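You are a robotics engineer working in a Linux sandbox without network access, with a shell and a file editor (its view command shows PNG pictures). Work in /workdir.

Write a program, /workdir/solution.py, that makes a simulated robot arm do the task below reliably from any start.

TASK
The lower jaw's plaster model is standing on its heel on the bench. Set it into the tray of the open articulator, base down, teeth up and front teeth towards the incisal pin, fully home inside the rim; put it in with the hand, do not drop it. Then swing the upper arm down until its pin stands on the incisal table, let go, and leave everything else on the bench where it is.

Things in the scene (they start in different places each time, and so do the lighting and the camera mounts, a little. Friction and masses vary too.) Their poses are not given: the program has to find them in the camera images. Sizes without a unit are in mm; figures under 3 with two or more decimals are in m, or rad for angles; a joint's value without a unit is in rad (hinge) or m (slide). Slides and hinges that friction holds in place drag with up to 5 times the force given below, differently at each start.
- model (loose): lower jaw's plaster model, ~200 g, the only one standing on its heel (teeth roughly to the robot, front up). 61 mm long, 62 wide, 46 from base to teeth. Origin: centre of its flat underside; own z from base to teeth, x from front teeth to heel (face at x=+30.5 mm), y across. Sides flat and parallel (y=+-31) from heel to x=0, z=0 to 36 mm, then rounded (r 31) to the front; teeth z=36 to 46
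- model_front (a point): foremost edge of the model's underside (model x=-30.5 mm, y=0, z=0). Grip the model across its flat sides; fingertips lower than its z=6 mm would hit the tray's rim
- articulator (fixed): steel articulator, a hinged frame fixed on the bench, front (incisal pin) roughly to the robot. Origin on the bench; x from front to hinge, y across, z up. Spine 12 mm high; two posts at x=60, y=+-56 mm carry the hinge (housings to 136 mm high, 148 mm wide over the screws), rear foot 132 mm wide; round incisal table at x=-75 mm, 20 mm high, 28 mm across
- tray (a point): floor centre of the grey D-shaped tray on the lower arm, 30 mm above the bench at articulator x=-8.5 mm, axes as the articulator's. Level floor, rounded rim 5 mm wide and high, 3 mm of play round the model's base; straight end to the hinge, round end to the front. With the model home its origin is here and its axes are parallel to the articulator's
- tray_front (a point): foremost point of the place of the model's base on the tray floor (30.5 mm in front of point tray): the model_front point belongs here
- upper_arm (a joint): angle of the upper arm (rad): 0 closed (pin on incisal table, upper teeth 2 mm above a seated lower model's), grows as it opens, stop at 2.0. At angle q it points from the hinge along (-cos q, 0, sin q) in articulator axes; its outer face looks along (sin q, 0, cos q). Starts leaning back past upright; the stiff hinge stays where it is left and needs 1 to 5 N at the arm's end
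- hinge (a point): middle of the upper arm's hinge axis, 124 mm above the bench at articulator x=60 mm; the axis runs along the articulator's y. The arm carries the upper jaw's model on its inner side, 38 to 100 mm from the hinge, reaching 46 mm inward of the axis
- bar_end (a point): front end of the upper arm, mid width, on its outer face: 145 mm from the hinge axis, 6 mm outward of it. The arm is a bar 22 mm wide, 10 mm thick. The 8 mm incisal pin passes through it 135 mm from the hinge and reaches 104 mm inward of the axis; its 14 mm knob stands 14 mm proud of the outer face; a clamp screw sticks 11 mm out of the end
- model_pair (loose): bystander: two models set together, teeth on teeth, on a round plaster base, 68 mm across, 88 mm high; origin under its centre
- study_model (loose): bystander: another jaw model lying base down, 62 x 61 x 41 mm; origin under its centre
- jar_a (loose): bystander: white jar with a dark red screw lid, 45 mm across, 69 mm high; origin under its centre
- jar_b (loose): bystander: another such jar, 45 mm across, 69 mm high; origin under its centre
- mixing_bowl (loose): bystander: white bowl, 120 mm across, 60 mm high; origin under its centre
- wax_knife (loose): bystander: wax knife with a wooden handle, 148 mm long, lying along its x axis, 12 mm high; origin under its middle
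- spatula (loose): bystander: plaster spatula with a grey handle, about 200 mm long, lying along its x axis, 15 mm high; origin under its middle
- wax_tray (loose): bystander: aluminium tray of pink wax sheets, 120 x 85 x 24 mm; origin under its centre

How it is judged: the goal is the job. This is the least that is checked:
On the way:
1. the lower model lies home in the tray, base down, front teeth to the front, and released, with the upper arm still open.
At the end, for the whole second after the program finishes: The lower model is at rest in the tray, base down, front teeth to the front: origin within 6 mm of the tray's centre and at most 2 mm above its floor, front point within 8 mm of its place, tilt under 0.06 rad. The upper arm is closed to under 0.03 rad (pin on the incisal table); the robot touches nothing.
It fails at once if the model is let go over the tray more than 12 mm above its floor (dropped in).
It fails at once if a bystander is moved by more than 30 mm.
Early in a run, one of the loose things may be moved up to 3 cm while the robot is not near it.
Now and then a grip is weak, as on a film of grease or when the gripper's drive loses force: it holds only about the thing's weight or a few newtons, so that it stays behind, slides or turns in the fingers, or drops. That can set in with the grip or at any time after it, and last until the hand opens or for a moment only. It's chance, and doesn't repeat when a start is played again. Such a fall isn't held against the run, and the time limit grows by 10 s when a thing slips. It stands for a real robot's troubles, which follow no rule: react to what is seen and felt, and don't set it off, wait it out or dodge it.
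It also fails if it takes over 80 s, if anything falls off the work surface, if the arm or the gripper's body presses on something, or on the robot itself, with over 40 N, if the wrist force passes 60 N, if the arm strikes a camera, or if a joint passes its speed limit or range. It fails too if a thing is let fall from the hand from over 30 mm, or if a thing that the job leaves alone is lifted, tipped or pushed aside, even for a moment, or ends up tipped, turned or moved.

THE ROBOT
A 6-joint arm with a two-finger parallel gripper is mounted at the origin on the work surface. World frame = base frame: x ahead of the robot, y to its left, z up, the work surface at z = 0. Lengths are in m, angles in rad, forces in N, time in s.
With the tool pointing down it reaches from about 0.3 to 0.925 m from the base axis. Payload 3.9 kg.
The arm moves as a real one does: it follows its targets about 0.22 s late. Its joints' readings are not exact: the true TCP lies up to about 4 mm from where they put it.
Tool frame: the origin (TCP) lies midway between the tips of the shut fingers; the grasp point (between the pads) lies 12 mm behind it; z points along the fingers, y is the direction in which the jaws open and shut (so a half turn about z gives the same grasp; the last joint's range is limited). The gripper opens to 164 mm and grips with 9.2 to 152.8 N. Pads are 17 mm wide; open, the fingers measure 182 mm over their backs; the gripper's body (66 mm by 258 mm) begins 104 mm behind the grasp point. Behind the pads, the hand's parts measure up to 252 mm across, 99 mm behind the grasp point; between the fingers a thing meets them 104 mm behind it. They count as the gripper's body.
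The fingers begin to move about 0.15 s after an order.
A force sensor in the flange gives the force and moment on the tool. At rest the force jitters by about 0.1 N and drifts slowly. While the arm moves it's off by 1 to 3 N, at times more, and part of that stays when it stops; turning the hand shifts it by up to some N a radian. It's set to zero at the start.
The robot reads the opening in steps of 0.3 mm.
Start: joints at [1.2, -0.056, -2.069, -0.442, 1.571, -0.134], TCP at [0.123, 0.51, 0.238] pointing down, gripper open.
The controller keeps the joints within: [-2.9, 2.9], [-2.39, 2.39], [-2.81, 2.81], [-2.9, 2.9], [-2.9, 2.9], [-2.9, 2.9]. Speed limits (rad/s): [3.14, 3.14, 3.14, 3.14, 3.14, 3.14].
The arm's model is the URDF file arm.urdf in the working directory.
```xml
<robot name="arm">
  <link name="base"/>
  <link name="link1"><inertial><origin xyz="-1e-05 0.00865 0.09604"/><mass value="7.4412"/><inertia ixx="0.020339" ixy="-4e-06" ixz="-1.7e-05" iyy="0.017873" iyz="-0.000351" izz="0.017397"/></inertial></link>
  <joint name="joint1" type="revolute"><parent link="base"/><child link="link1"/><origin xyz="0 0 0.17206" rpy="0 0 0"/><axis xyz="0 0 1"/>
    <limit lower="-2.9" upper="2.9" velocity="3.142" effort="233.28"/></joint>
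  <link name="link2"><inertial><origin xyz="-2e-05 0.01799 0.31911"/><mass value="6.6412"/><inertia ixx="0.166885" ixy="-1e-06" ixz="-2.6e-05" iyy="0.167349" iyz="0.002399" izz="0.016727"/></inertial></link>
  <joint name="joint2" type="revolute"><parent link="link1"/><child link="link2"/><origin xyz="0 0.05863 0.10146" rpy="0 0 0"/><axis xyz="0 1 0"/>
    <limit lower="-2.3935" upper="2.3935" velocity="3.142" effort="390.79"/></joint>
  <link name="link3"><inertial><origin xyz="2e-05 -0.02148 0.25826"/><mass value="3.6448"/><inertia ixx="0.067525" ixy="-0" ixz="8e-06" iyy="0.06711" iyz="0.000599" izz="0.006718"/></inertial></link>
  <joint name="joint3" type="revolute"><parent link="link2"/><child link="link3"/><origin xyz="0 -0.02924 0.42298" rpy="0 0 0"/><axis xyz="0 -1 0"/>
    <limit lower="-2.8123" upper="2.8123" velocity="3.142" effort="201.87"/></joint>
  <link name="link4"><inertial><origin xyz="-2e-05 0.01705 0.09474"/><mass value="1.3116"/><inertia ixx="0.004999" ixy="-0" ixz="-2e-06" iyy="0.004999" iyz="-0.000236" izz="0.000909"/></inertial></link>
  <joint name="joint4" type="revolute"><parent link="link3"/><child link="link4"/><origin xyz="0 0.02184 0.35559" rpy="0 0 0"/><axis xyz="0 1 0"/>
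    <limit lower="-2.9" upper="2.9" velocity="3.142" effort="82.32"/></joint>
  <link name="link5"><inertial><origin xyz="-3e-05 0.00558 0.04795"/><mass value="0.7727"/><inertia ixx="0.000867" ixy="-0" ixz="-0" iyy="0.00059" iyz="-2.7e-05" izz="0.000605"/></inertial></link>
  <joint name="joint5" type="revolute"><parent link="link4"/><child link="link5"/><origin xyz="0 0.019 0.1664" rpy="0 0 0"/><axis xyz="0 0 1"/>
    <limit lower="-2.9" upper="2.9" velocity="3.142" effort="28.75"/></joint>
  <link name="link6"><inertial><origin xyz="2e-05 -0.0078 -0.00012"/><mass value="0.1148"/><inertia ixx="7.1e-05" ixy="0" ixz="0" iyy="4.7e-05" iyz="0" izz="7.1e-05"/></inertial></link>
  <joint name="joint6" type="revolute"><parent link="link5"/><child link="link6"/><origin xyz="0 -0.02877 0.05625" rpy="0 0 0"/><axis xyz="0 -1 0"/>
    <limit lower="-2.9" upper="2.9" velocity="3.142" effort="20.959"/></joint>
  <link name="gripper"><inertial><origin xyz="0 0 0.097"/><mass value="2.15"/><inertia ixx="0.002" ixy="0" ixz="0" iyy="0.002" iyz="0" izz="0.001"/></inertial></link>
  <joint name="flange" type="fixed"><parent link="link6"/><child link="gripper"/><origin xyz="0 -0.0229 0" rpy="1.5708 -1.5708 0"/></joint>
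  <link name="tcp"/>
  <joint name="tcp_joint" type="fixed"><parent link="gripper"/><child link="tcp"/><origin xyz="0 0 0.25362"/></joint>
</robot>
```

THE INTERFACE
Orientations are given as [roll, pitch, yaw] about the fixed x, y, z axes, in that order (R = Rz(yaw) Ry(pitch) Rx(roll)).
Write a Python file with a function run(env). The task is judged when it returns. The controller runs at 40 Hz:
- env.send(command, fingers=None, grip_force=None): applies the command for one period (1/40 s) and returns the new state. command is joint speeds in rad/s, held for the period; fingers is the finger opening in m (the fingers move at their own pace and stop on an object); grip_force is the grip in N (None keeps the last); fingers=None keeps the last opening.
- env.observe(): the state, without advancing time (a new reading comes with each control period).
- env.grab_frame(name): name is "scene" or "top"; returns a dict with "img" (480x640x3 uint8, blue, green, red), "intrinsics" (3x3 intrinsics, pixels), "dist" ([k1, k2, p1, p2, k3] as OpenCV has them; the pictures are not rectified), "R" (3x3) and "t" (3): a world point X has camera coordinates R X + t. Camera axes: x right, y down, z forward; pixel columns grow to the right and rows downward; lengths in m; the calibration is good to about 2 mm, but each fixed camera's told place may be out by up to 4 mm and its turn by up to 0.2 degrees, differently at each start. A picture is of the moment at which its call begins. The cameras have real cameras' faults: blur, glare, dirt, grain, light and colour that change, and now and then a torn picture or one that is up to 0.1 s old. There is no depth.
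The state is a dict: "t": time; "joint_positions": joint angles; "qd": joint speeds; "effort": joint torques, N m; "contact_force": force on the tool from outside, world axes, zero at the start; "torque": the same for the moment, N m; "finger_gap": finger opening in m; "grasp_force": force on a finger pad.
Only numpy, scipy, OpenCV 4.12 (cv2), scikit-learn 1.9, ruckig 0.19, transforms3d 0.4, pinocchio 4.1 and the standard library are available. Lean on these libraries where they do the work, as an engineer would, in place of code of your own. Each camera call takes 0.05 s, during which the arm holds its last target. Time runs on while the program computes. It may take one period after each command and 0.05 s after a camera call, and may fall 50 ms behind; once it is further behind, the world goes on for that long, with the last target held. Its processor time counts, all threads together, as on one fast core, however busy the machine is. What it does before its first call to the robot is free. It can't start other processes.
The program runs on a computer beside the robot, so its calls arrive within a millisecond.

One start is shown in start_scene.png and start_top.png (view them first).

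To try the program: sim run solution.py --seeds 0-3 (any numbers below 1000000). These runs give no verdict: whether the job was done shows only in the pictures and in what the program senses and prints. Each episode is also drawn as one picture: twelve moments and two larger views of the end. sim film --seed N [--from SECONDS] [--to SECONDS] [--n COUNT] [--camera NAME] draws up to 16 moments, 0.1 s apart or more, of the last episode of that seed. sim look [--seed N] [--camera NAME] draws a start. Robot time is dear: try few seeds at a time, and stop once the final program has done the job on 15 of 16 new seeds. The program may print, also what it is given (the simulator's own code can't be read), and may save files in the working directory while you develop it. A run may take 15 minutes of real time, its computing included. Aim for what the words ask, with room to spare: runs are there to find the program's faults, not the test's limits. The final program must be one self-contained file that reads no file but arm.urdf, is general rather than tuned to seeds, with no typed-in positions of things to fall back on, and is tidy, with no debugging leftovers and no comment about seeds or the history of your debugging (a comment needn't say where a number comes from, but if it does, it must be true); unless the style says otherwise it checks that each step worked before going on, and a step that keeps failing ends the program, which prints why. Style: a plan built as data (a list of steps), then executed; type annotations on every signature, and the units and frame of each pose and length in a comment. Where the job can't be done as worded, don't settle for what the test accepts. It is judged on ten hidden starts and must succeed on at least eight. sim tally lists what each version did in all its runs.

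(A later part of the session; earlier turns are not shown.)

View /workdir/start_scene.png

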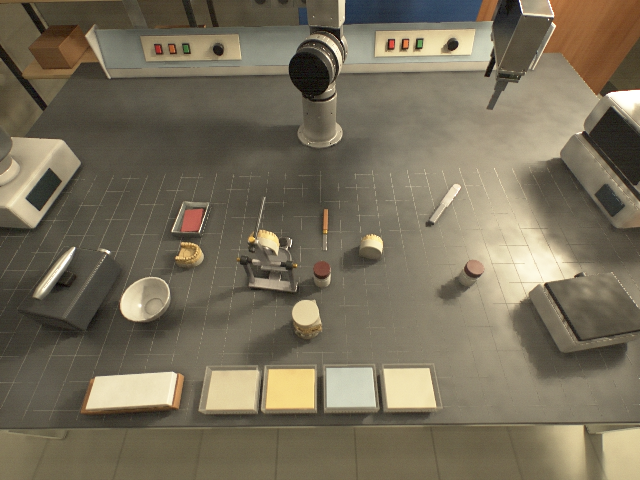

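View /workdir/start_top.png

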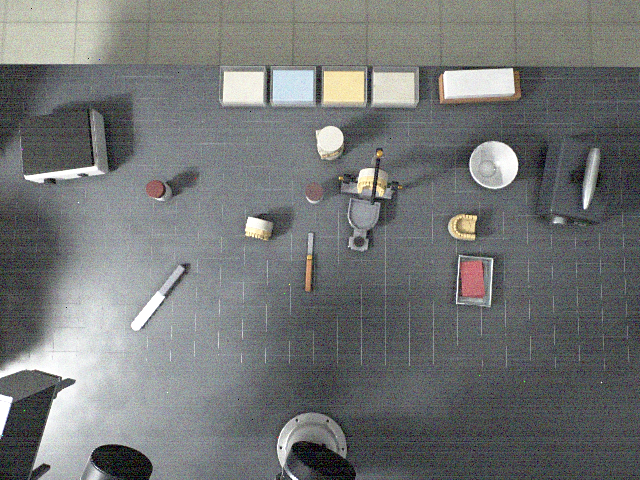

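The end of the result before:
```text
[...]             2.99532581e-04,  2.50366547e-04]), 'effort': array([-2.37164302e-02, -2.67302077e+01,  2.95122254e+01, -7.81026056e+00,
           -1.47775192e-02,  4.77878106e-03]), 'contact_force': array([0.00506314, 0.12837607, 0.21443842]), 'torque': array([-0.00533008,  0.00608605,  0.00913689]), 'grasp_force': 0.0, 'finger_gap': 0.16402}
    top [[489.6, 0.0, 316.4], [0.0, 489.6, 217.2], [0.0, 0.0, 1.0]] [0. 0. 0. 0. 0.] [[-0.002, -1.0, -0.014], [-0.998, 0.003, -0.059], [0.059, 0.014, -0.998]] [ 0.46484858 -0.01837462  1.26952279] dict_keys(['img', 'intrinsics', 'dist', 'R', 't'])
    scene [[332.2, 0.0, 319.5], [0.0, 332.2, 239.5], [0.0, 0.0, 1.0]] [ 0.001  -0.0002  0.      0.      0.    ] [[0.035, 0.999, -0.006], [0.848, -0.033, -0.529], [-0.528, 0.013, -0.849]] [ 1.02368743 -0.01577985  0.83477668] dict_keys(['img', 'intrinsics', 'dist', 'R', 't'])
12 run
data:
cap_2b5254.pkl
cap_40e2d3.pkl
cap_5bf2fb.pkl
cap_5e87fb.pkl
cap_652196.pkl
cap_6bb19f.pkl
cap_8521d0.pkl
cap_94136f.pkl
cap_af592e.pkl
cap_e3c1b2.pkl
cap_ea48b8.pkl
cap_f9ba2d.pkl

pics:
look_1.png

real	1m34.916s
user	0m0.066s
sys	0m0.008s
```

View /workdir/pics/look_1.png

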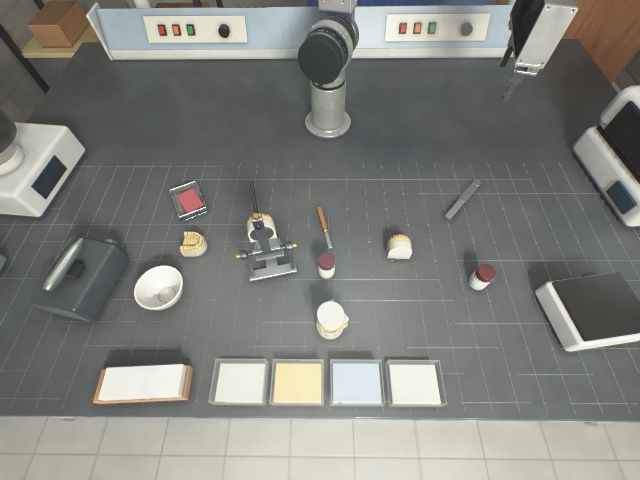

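```bash
cd /workdir; i=0; for h in af592e 8521d0 652196 f9ba2d 5bf2fb ea48b8 2b5254 e3c1b2 40e2d3 5e87fb 6bb19f 94136f; do mv data/cap_$h.pkl data/s$i.pkl; i=$((i+1)); done
cat > dev/mont.py <<'E'
import pickle,cv2,numpy as np
for c,(y0,y1,x0,x1) in (('top',(110,300,200,450)),('scene',(170,360,190,440))):
    T=[]
    for i in range(12):
        d=pickle.load(open(f'data/s{i}.pkl','rb'))
        im=np.mean([f['img'] for f in d[c]],0).astype(np.uint8)
        T.append(cv2.resize(im[y0:y1,x0:x1],None,fx=2.5,fy=2.5,interpolation=cv2.INTER_CUBIC))
    cv2.imwrite(f'/tmp/m_{c}.png',np.vstack([np.hstack(T[r*3:r*3+3]) for r in range(4)]))
E
python3 dev/mont.py
```

View /tmp/m_top.png

View /tmp/m_scene.png

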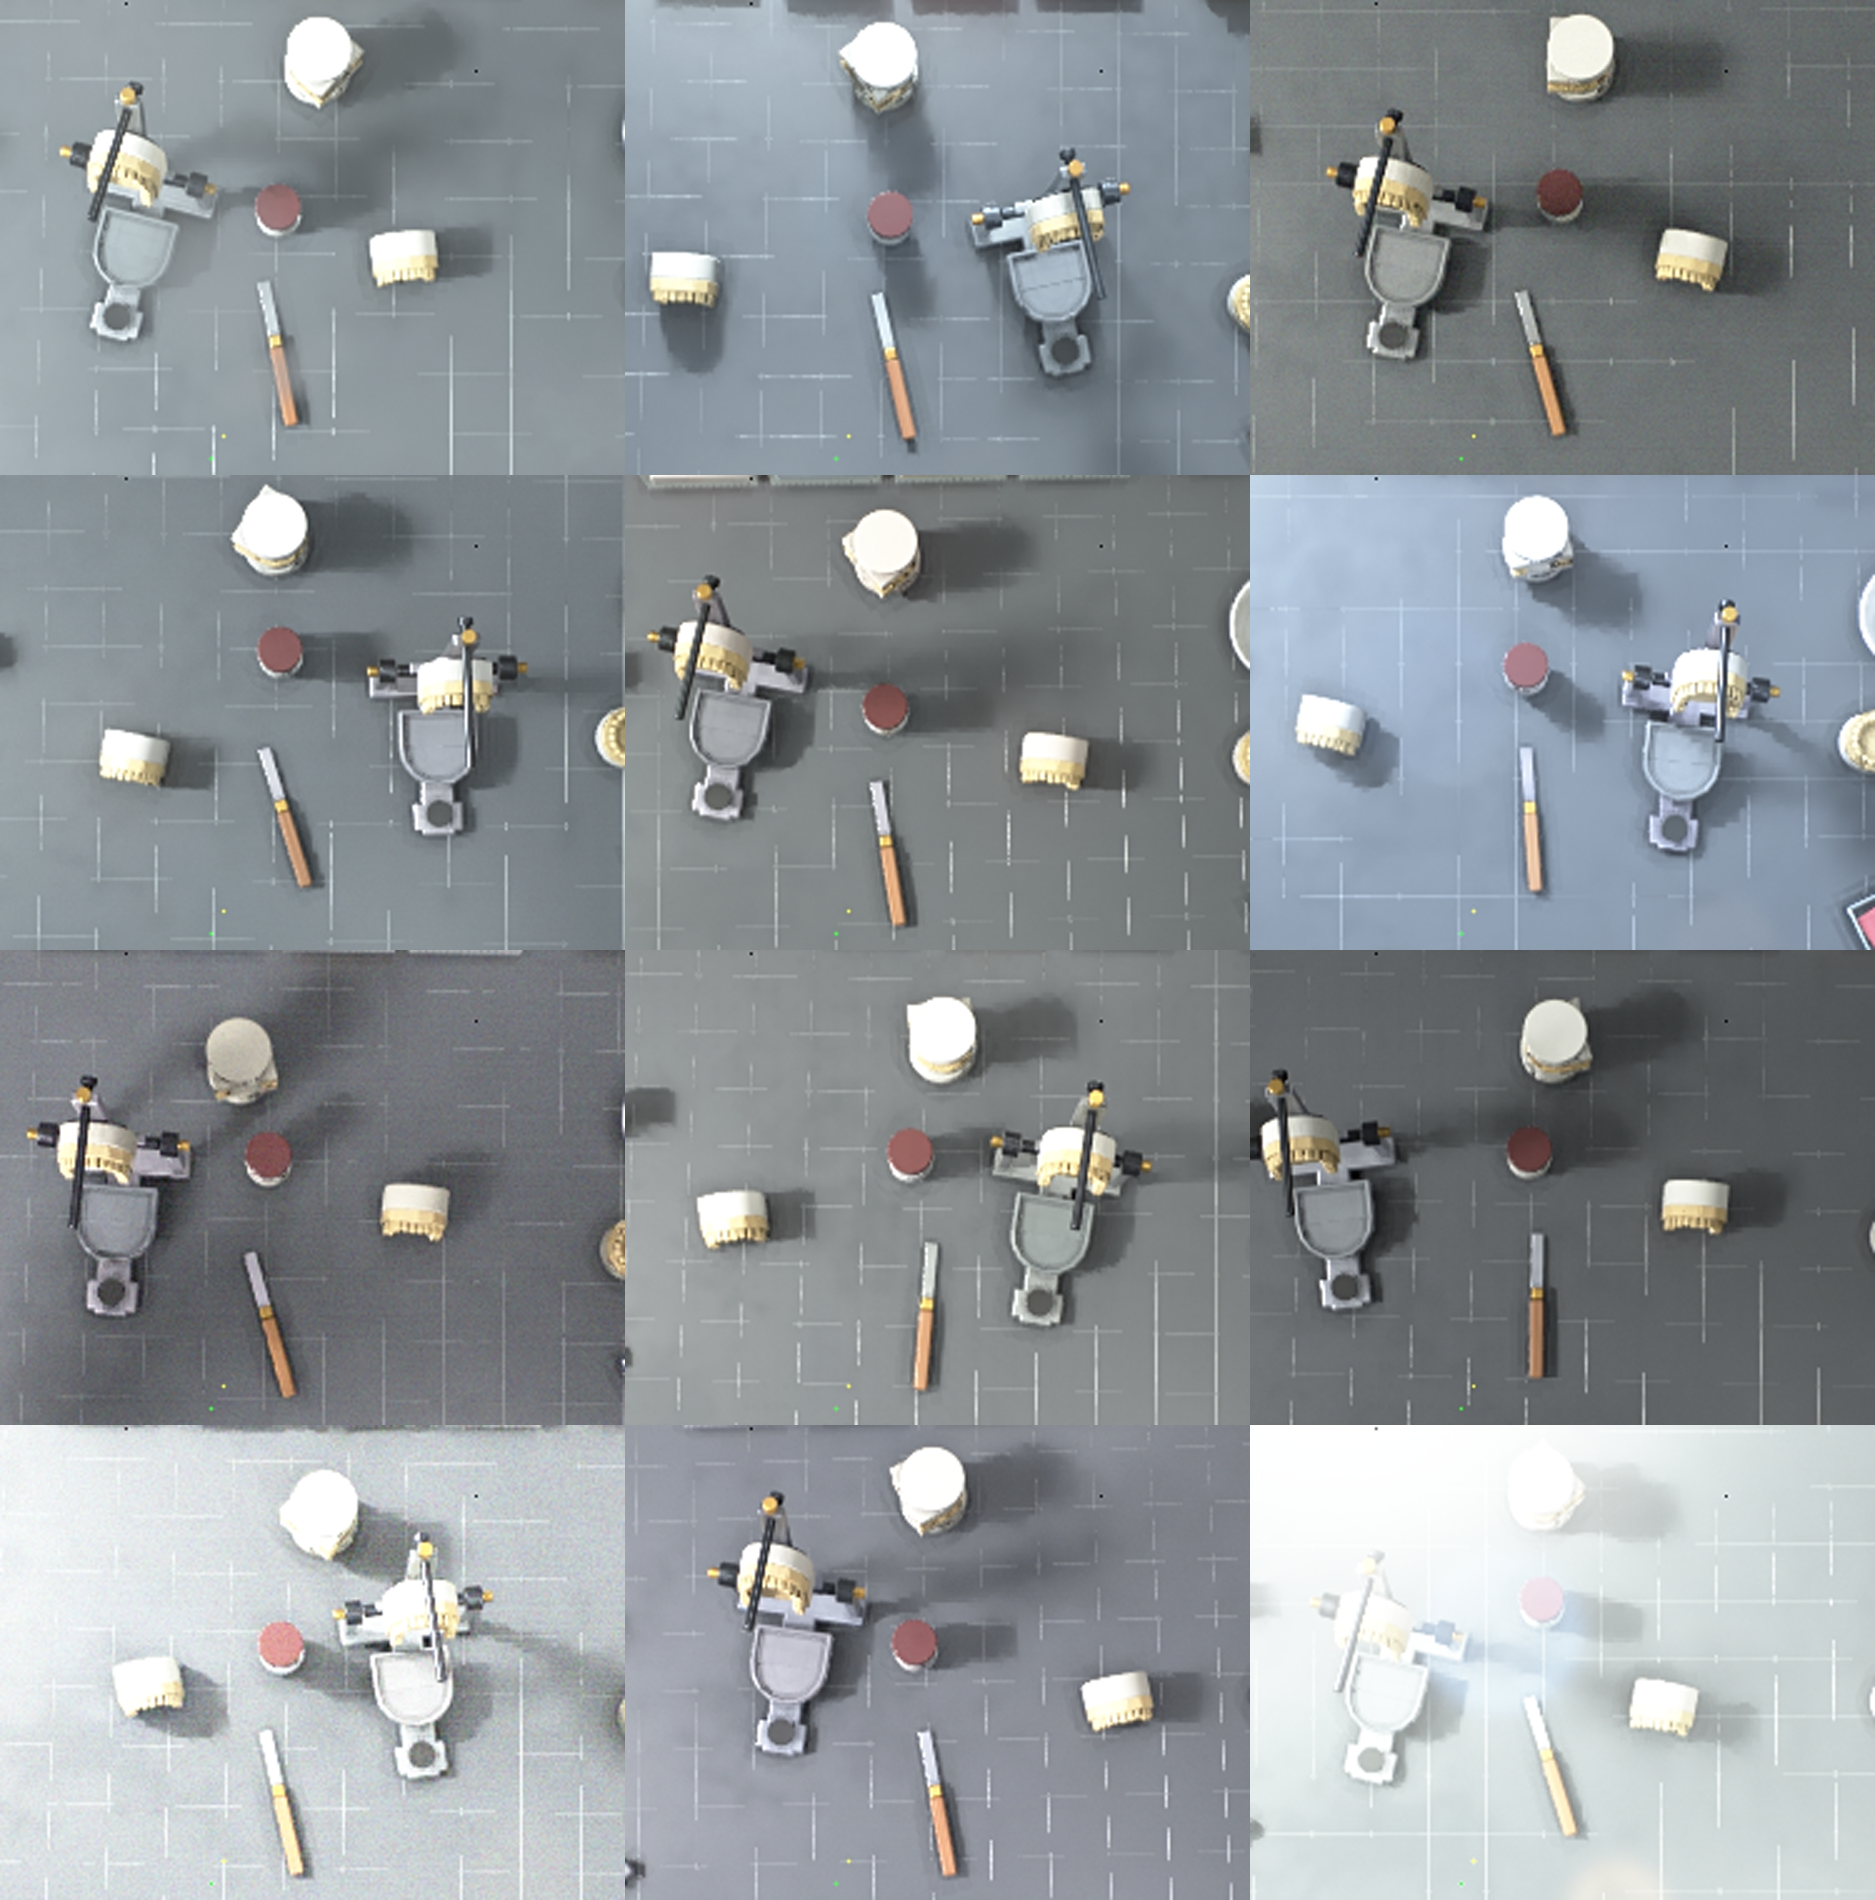

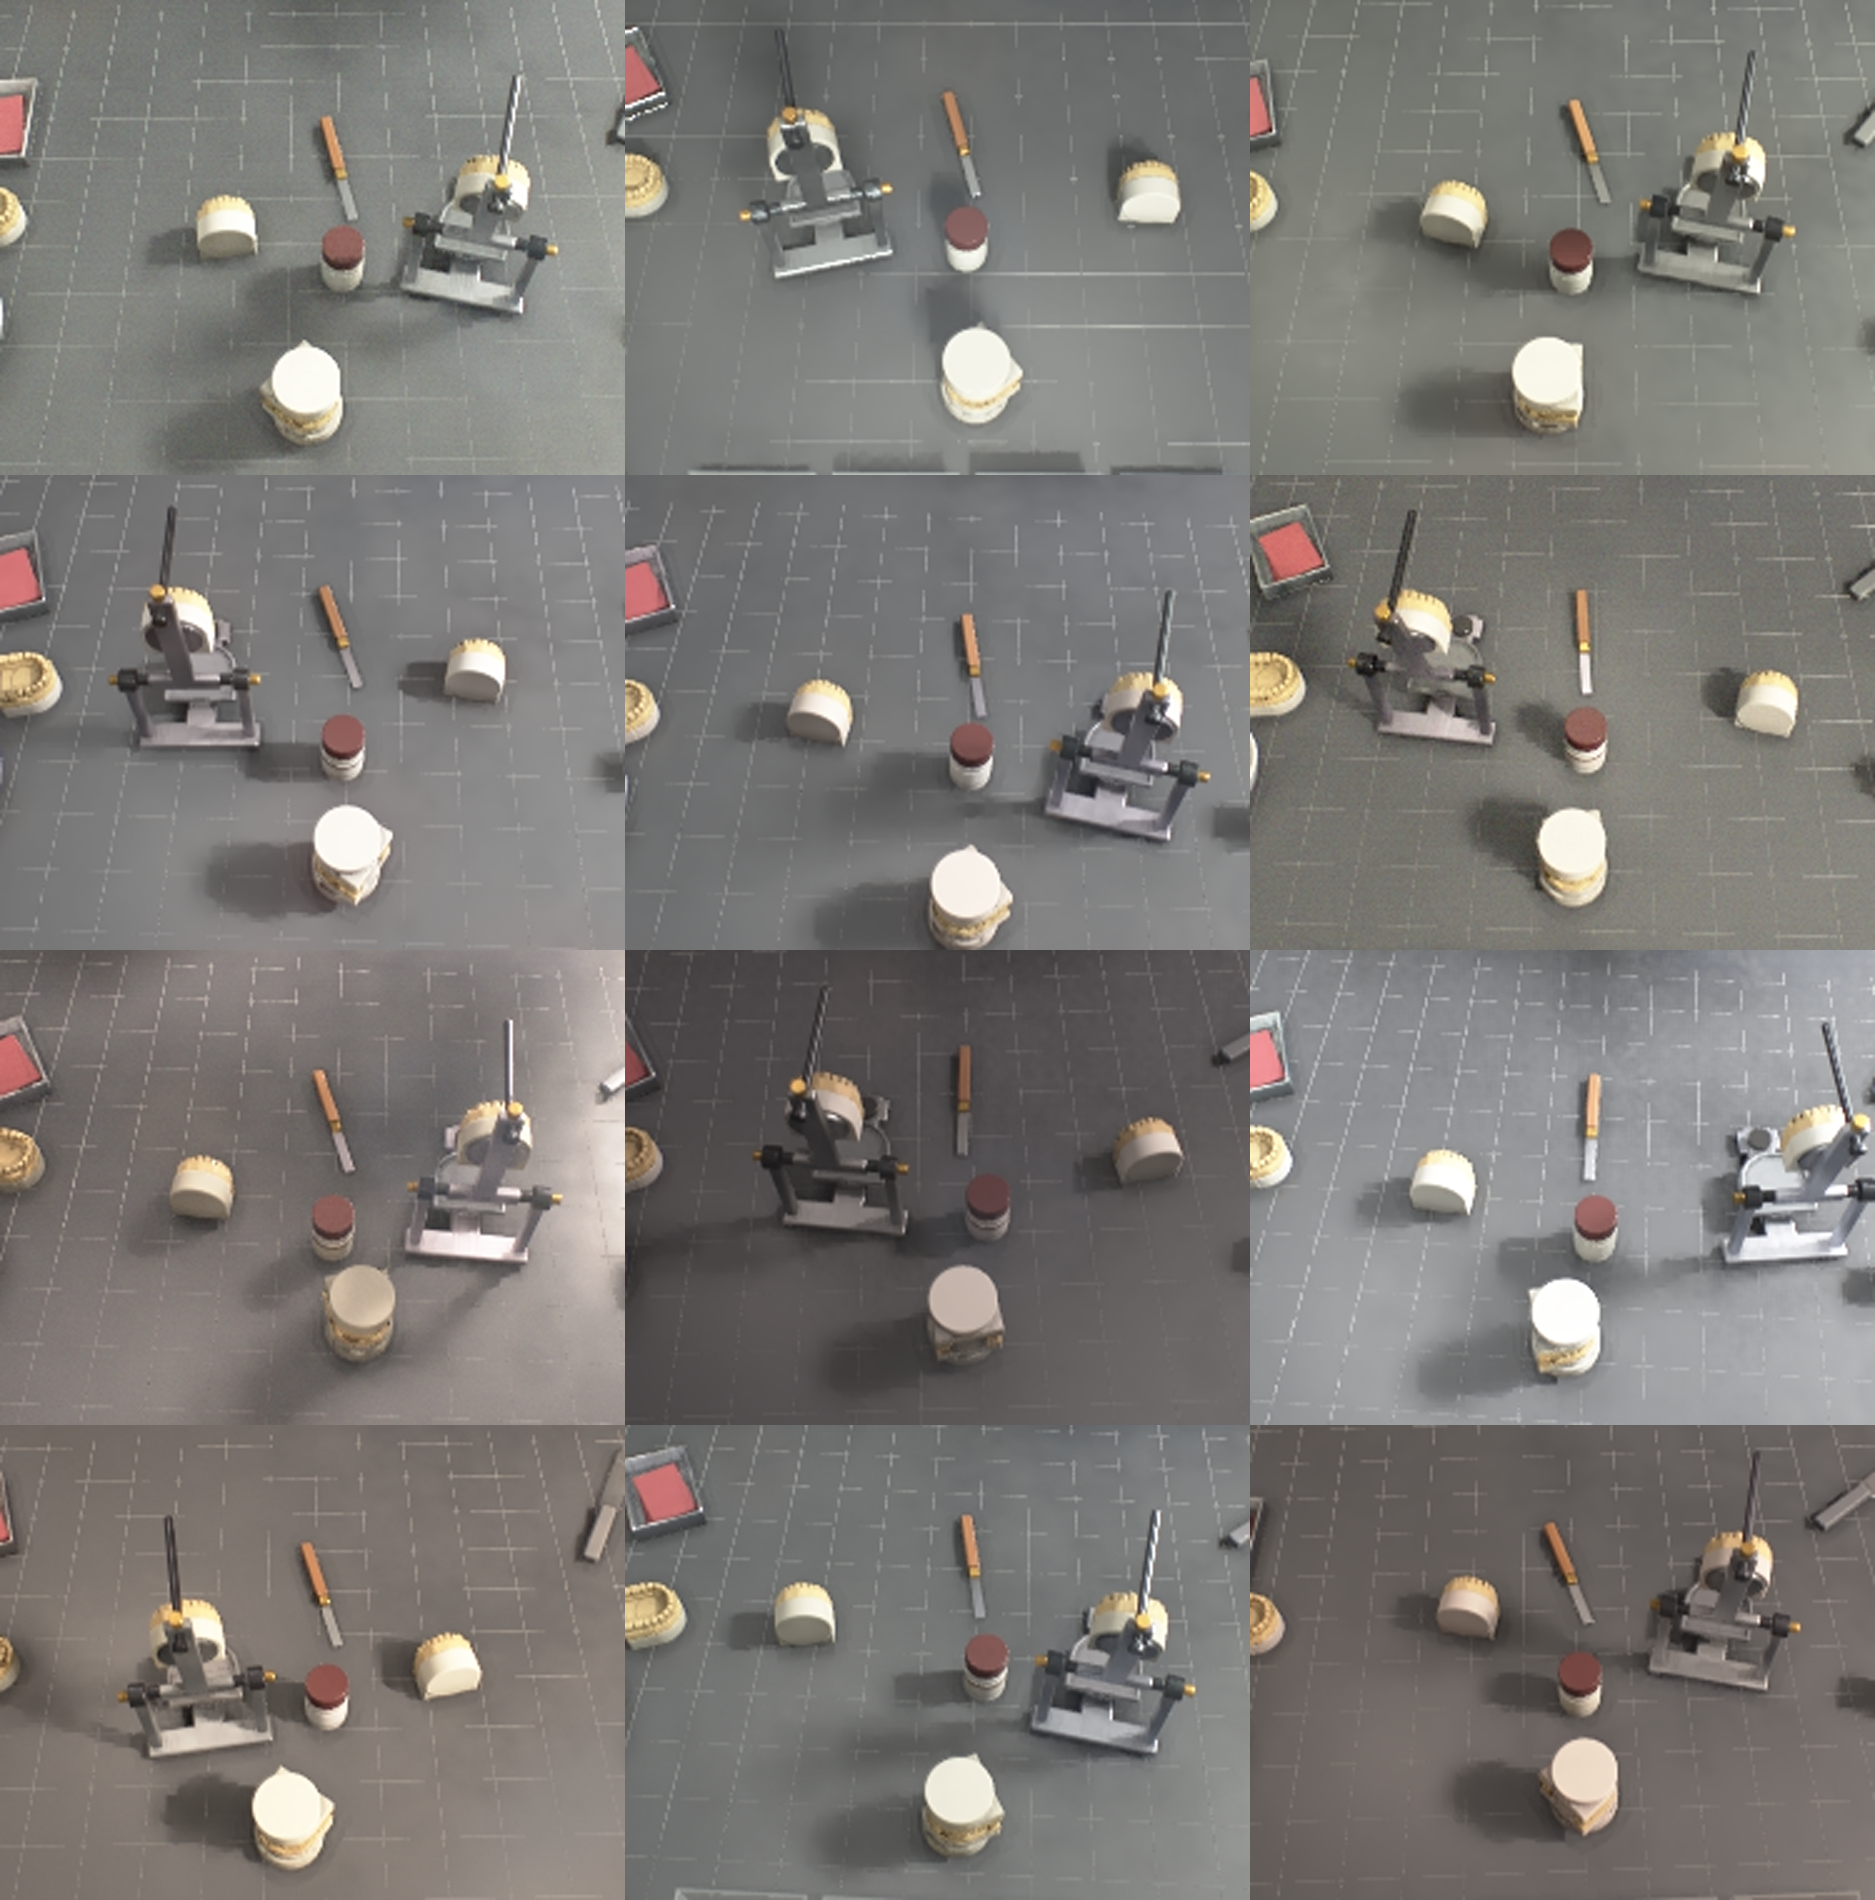

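```bash
cd /workdir; cat > dev/zoom.py <<'E'
import pickle,cv2,numpy as np
def avg(i,c): return np.mean([f['img'] for f in pickle.load(open(f'data/s{i}.pkl','rb'))[c]],0).astype(np.uint8)
def z(im,cx,cy,r,s): return cv2.resize(im[cy-r:cy+r,cx-r:cx+r],(s,s),interpolation=cv2.INTER_CUBIC)
a=[z(avg(2,'top'),377,214,24,450),z(avg(3,'top'),253,223,24,450),z(avg(3,'scene'),380,248,24,450),z(avg(3,'scene'),198,253,24,450)]
b=[z(avg(3,'top'),375,215,50,900),z(avg(3,'scene'),515,65,65,900)]
cv2.imwrite('/tmp/z.png',np.vstack([np.hstack(a),np.hstack(b)]))
E
python3 dev/zoom.py
cat > dev/k.py <<'E'
import pinocchio as pin, numpy as np
from scipy.spatial.transform import Rotation as Ro
m=pin.buildModelFromUrdf('arm.urdf');d=m.createData();f=m.getFrameId('tcp')
def fk(q): pin.framesForwardKinematics(m,d,q); return d.oMf[f].homogeneous.copy()
def ik(T,q):
    q=q.copy()
    for i in range(200):
        C=fk(q);e=np.r_[T[:3,3]-C[:3,3],pin.log3(T[:3,:3]@C[:3,:3].T)]
        J=pin.computeFrameJacobian(m,d,q,f,pin.LOCAL_WORLD_ALIGNED)
        s=J.T@np.linalg.solve(J@J.T+1e-4*np.eye(6),e); q+=s*min(1,.3/abs(s).max())
    return q,np.linalg.norm(e)
print(fk(np.array([1.2, -0.056, -2.069, -0.442, 1.571, -0.134])).round(3))
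for p in ([.55,.13,.015],[.55,-.13,.015],[.5,-.13,.015],[.58,.13,.045]):
  for tilt in (30,45):
   for yaw in (-.3,.3):
    T=np.eye(4);T[:3,:3]=Ro.from_euler('yz',[np.radians(180-tilt),yaw]).as_matrix();T[:3,3]=p
    for q0 in ([0,.6,-2.3,-2.3,1.57,0],[0,.6,-1.7,1.6,-1.57,0]):
        q,e=ik(T,np.array(q0,float));fk(q);print(p,tilt,yaw,q.round(2),round(e,4),d.oMi[4].translation.round(2))
E
python3 dev/k.py
```

View /tmp/z.png

```text
[[ 0.235  0.972 -0.     0.123]
 [ 0.972 -0.235 -0.     0.51 ]
 [-0.    -0.    -1.     0.238]
 [ 0.     0.     0.     1.   ]]
[0.55, 0.13, 0.015] 30 -0.3 [ 0.25  0.95 -2.5  -2.34  1.31 -2.65] 0.0 [0.22 0.11 0.18]
[0.55, 0.13, 0.015] 30 -0.3 [ 0.25  0.87 -1.2   2.19 -1.31  0.49] 0.0 [0.6  0.21 0.38]
[0.55, 0.13, 0.015] 30 0.3 [ 0.04  1.02 -2.55 -2.51  1.7   2.91] 0.0 [0.21 0.06 0.17]
[0.55, 0.13, 0.015] 30 0.3 [ 0.04  0.78 -1.34  2.08 -1.7  -0.23] 0.0 [0.6  0.07 0.39]
[0.55, 0.13, 0.015] 45 -0.3 [ 0.33  1.29 -2.42 -2.82  1.14 -2.66] 0.0 [0.19 0.12 0.09]
[0.55, 0.13, 0.015] 45 -0.3 [ 0.33  0.73 -1.51  1.8  -1.14  0.48] 0.0 [0.51 0.23 0.37]
[0.55, 0.13, 0.015] 45 0.3 [-0.01  1.4  -2.46 -3.05  1.79  2.92] 0.0 [0.18 0.05 0.08]
[0.55, 0.13, 0.015] 45 0.3 [-0.01  0.6  -1.7   1.65 -1.79 -0.22] 0.0 [0.5  0.05 0.38]
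[0.55, -0.13, 0.015] 30 -0.3 [-0.38  1.03 -2.54 -2.52  1.61 -3.21] 0.0 [ 0.22 -0.03  0.17]
[0.55, -0.13, 0.015] 30 -0.3 [-0.38  0.78 -1.34  2.07 -1.61 -0.07] 0.0 [ 0.58 -0.17  0.39]
[0.55, -0.13, 0.015] 30 0.3 [-0.57  0.88 -2.55 -2.21  1.96  2.34] 0.0 [ 0.22 -0.08  0.2 ]
[0.55, -0.13, 0.015] 30 0.3 [-0.57  0.91 -1.18  2.27 -1.96 -0.8 ] 0.0 [ 0.57 -0.3   0.36]
[0.55, -0.13, 0.015] 45 -0.3 [-0.39  1.41 -2.45 -3.06  1.64 -3.21] 0.0 [ 0.19 -0.02  0.07]
[0.55, -0.13, 0.015] 45 -0.3 [-0.39  0.59 -1.71  1.63 -1.64 -0.07] 0.0 [ 0.48 -0.14  0.39]
[0.55, -0.13, 0.015] 45 0.3 [-0.69  1.23 -2.53 -2.69  2.2   2.32] 0.0 [ 0.18 -0.08  0.12]
[0.55, -0.13, 0.015] 45 0.3 [-0.69  0.82 -1.44  1.96 -2.2  -0.83] 0.0 [ 0.48 -0.33  0.34]
[0.5, -0.13, 0.015] 30 -0.3 [-0.43  1.15 -2.67 -2.76  1.64 -3.25] 0.0 [ 0.17 -0.02  0.17]
[0.5, -0.13, 0.015] 30 -0.3 [-0.43  0.68 -1.53  1.98 -1.64 -0.11] 0.0 [ 0.52 -0.18  0.39]
[0.5, -0.13, 0.015] 30 0.3 [-0.64  0.94 -2.68 -2.38  1.99  2.27] 0.0 [ 0.17 -0.06  0.21]
[0.5, -0.13, 0.015] 30 0.3 [-0.64  0.83 -1.37  2.19 -1.99 -0.87] 0.0 [ 0.51 -0.32  0.35]
[0.5, -0.13, 0.015] 45 -0.3 [-0.46  1.55 -2.54 -3.3   1.68 -3.25] 0.0 [ 0.14 -0.01  0.07]
[0.5, -0.13, 0.015] 45 -0.3 [-0.46  0.51 -1.87  1.56 -1.68 -0.11] 0.0 [ 0.43 -0.15  0.39]
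[0.5, -0.13, 0.015] 45 0.3 [-0.78  1.34 -2.66 -2.87  2.25  2.21] 0.0 [ 0.14 -0.06  0.14]
[0.5, -0.13, 0.015] 45 0.3 [-0.78  0.77 -1.58  1.92 -2.25 -0.93] 0.0 [ 0.42 -0.35  0.33]
[0.58, 0.13, 0.045] 30 -0.3 [ 0.23  0.82 -2.45 -2.16  1.31 -2.67] 0.0 [0.24 0.11 0.21]
[0.58, 0.13, 0.045] 30 -0.3 [ 0.23  0.9  -1.04  2.31 -1.31  0.47] 0.0 [0.63 0.2  0.41]
[0.58, 0.13, 0.045] 30 0.3 [ 0.03  0.87 -2.5  -2.31  1.7   2.91] 0.0 [0.24 0.06 0.2 ]
[0.58, 0.13, 0.045] 30 0.3 [ 0.03  0.81 -1.18  2.21 -1.7  -0.23] 0.0 [0.63 0.07 0.42]
[0.58, 0.13, 0.045] 45 -0.3 [ 0.31  1.15 -2.4  -2.67  1.15 -2.68] 0.0 [0.22 0.12 0.12]
[0.58, 0.13, 0.045] 45 -0.3 [ 0.31  0.74 -1.38  1.91 -1.15  0.46] 0.0 [0.54 0.23 0.4 ]
[0.58, 0.13, 0.045] 45 0.3 [-0.01  1.25 -2.46 -2.89  1.79  2.92] 0.0 [0.21 0.05 0.11]
[0.58, 0.13, 0.045] 45 0.3 [-0.01  0.61 -1.57  1.77 -1.79 -0.22] 0.0 [0.53 0.05 0.41]
```

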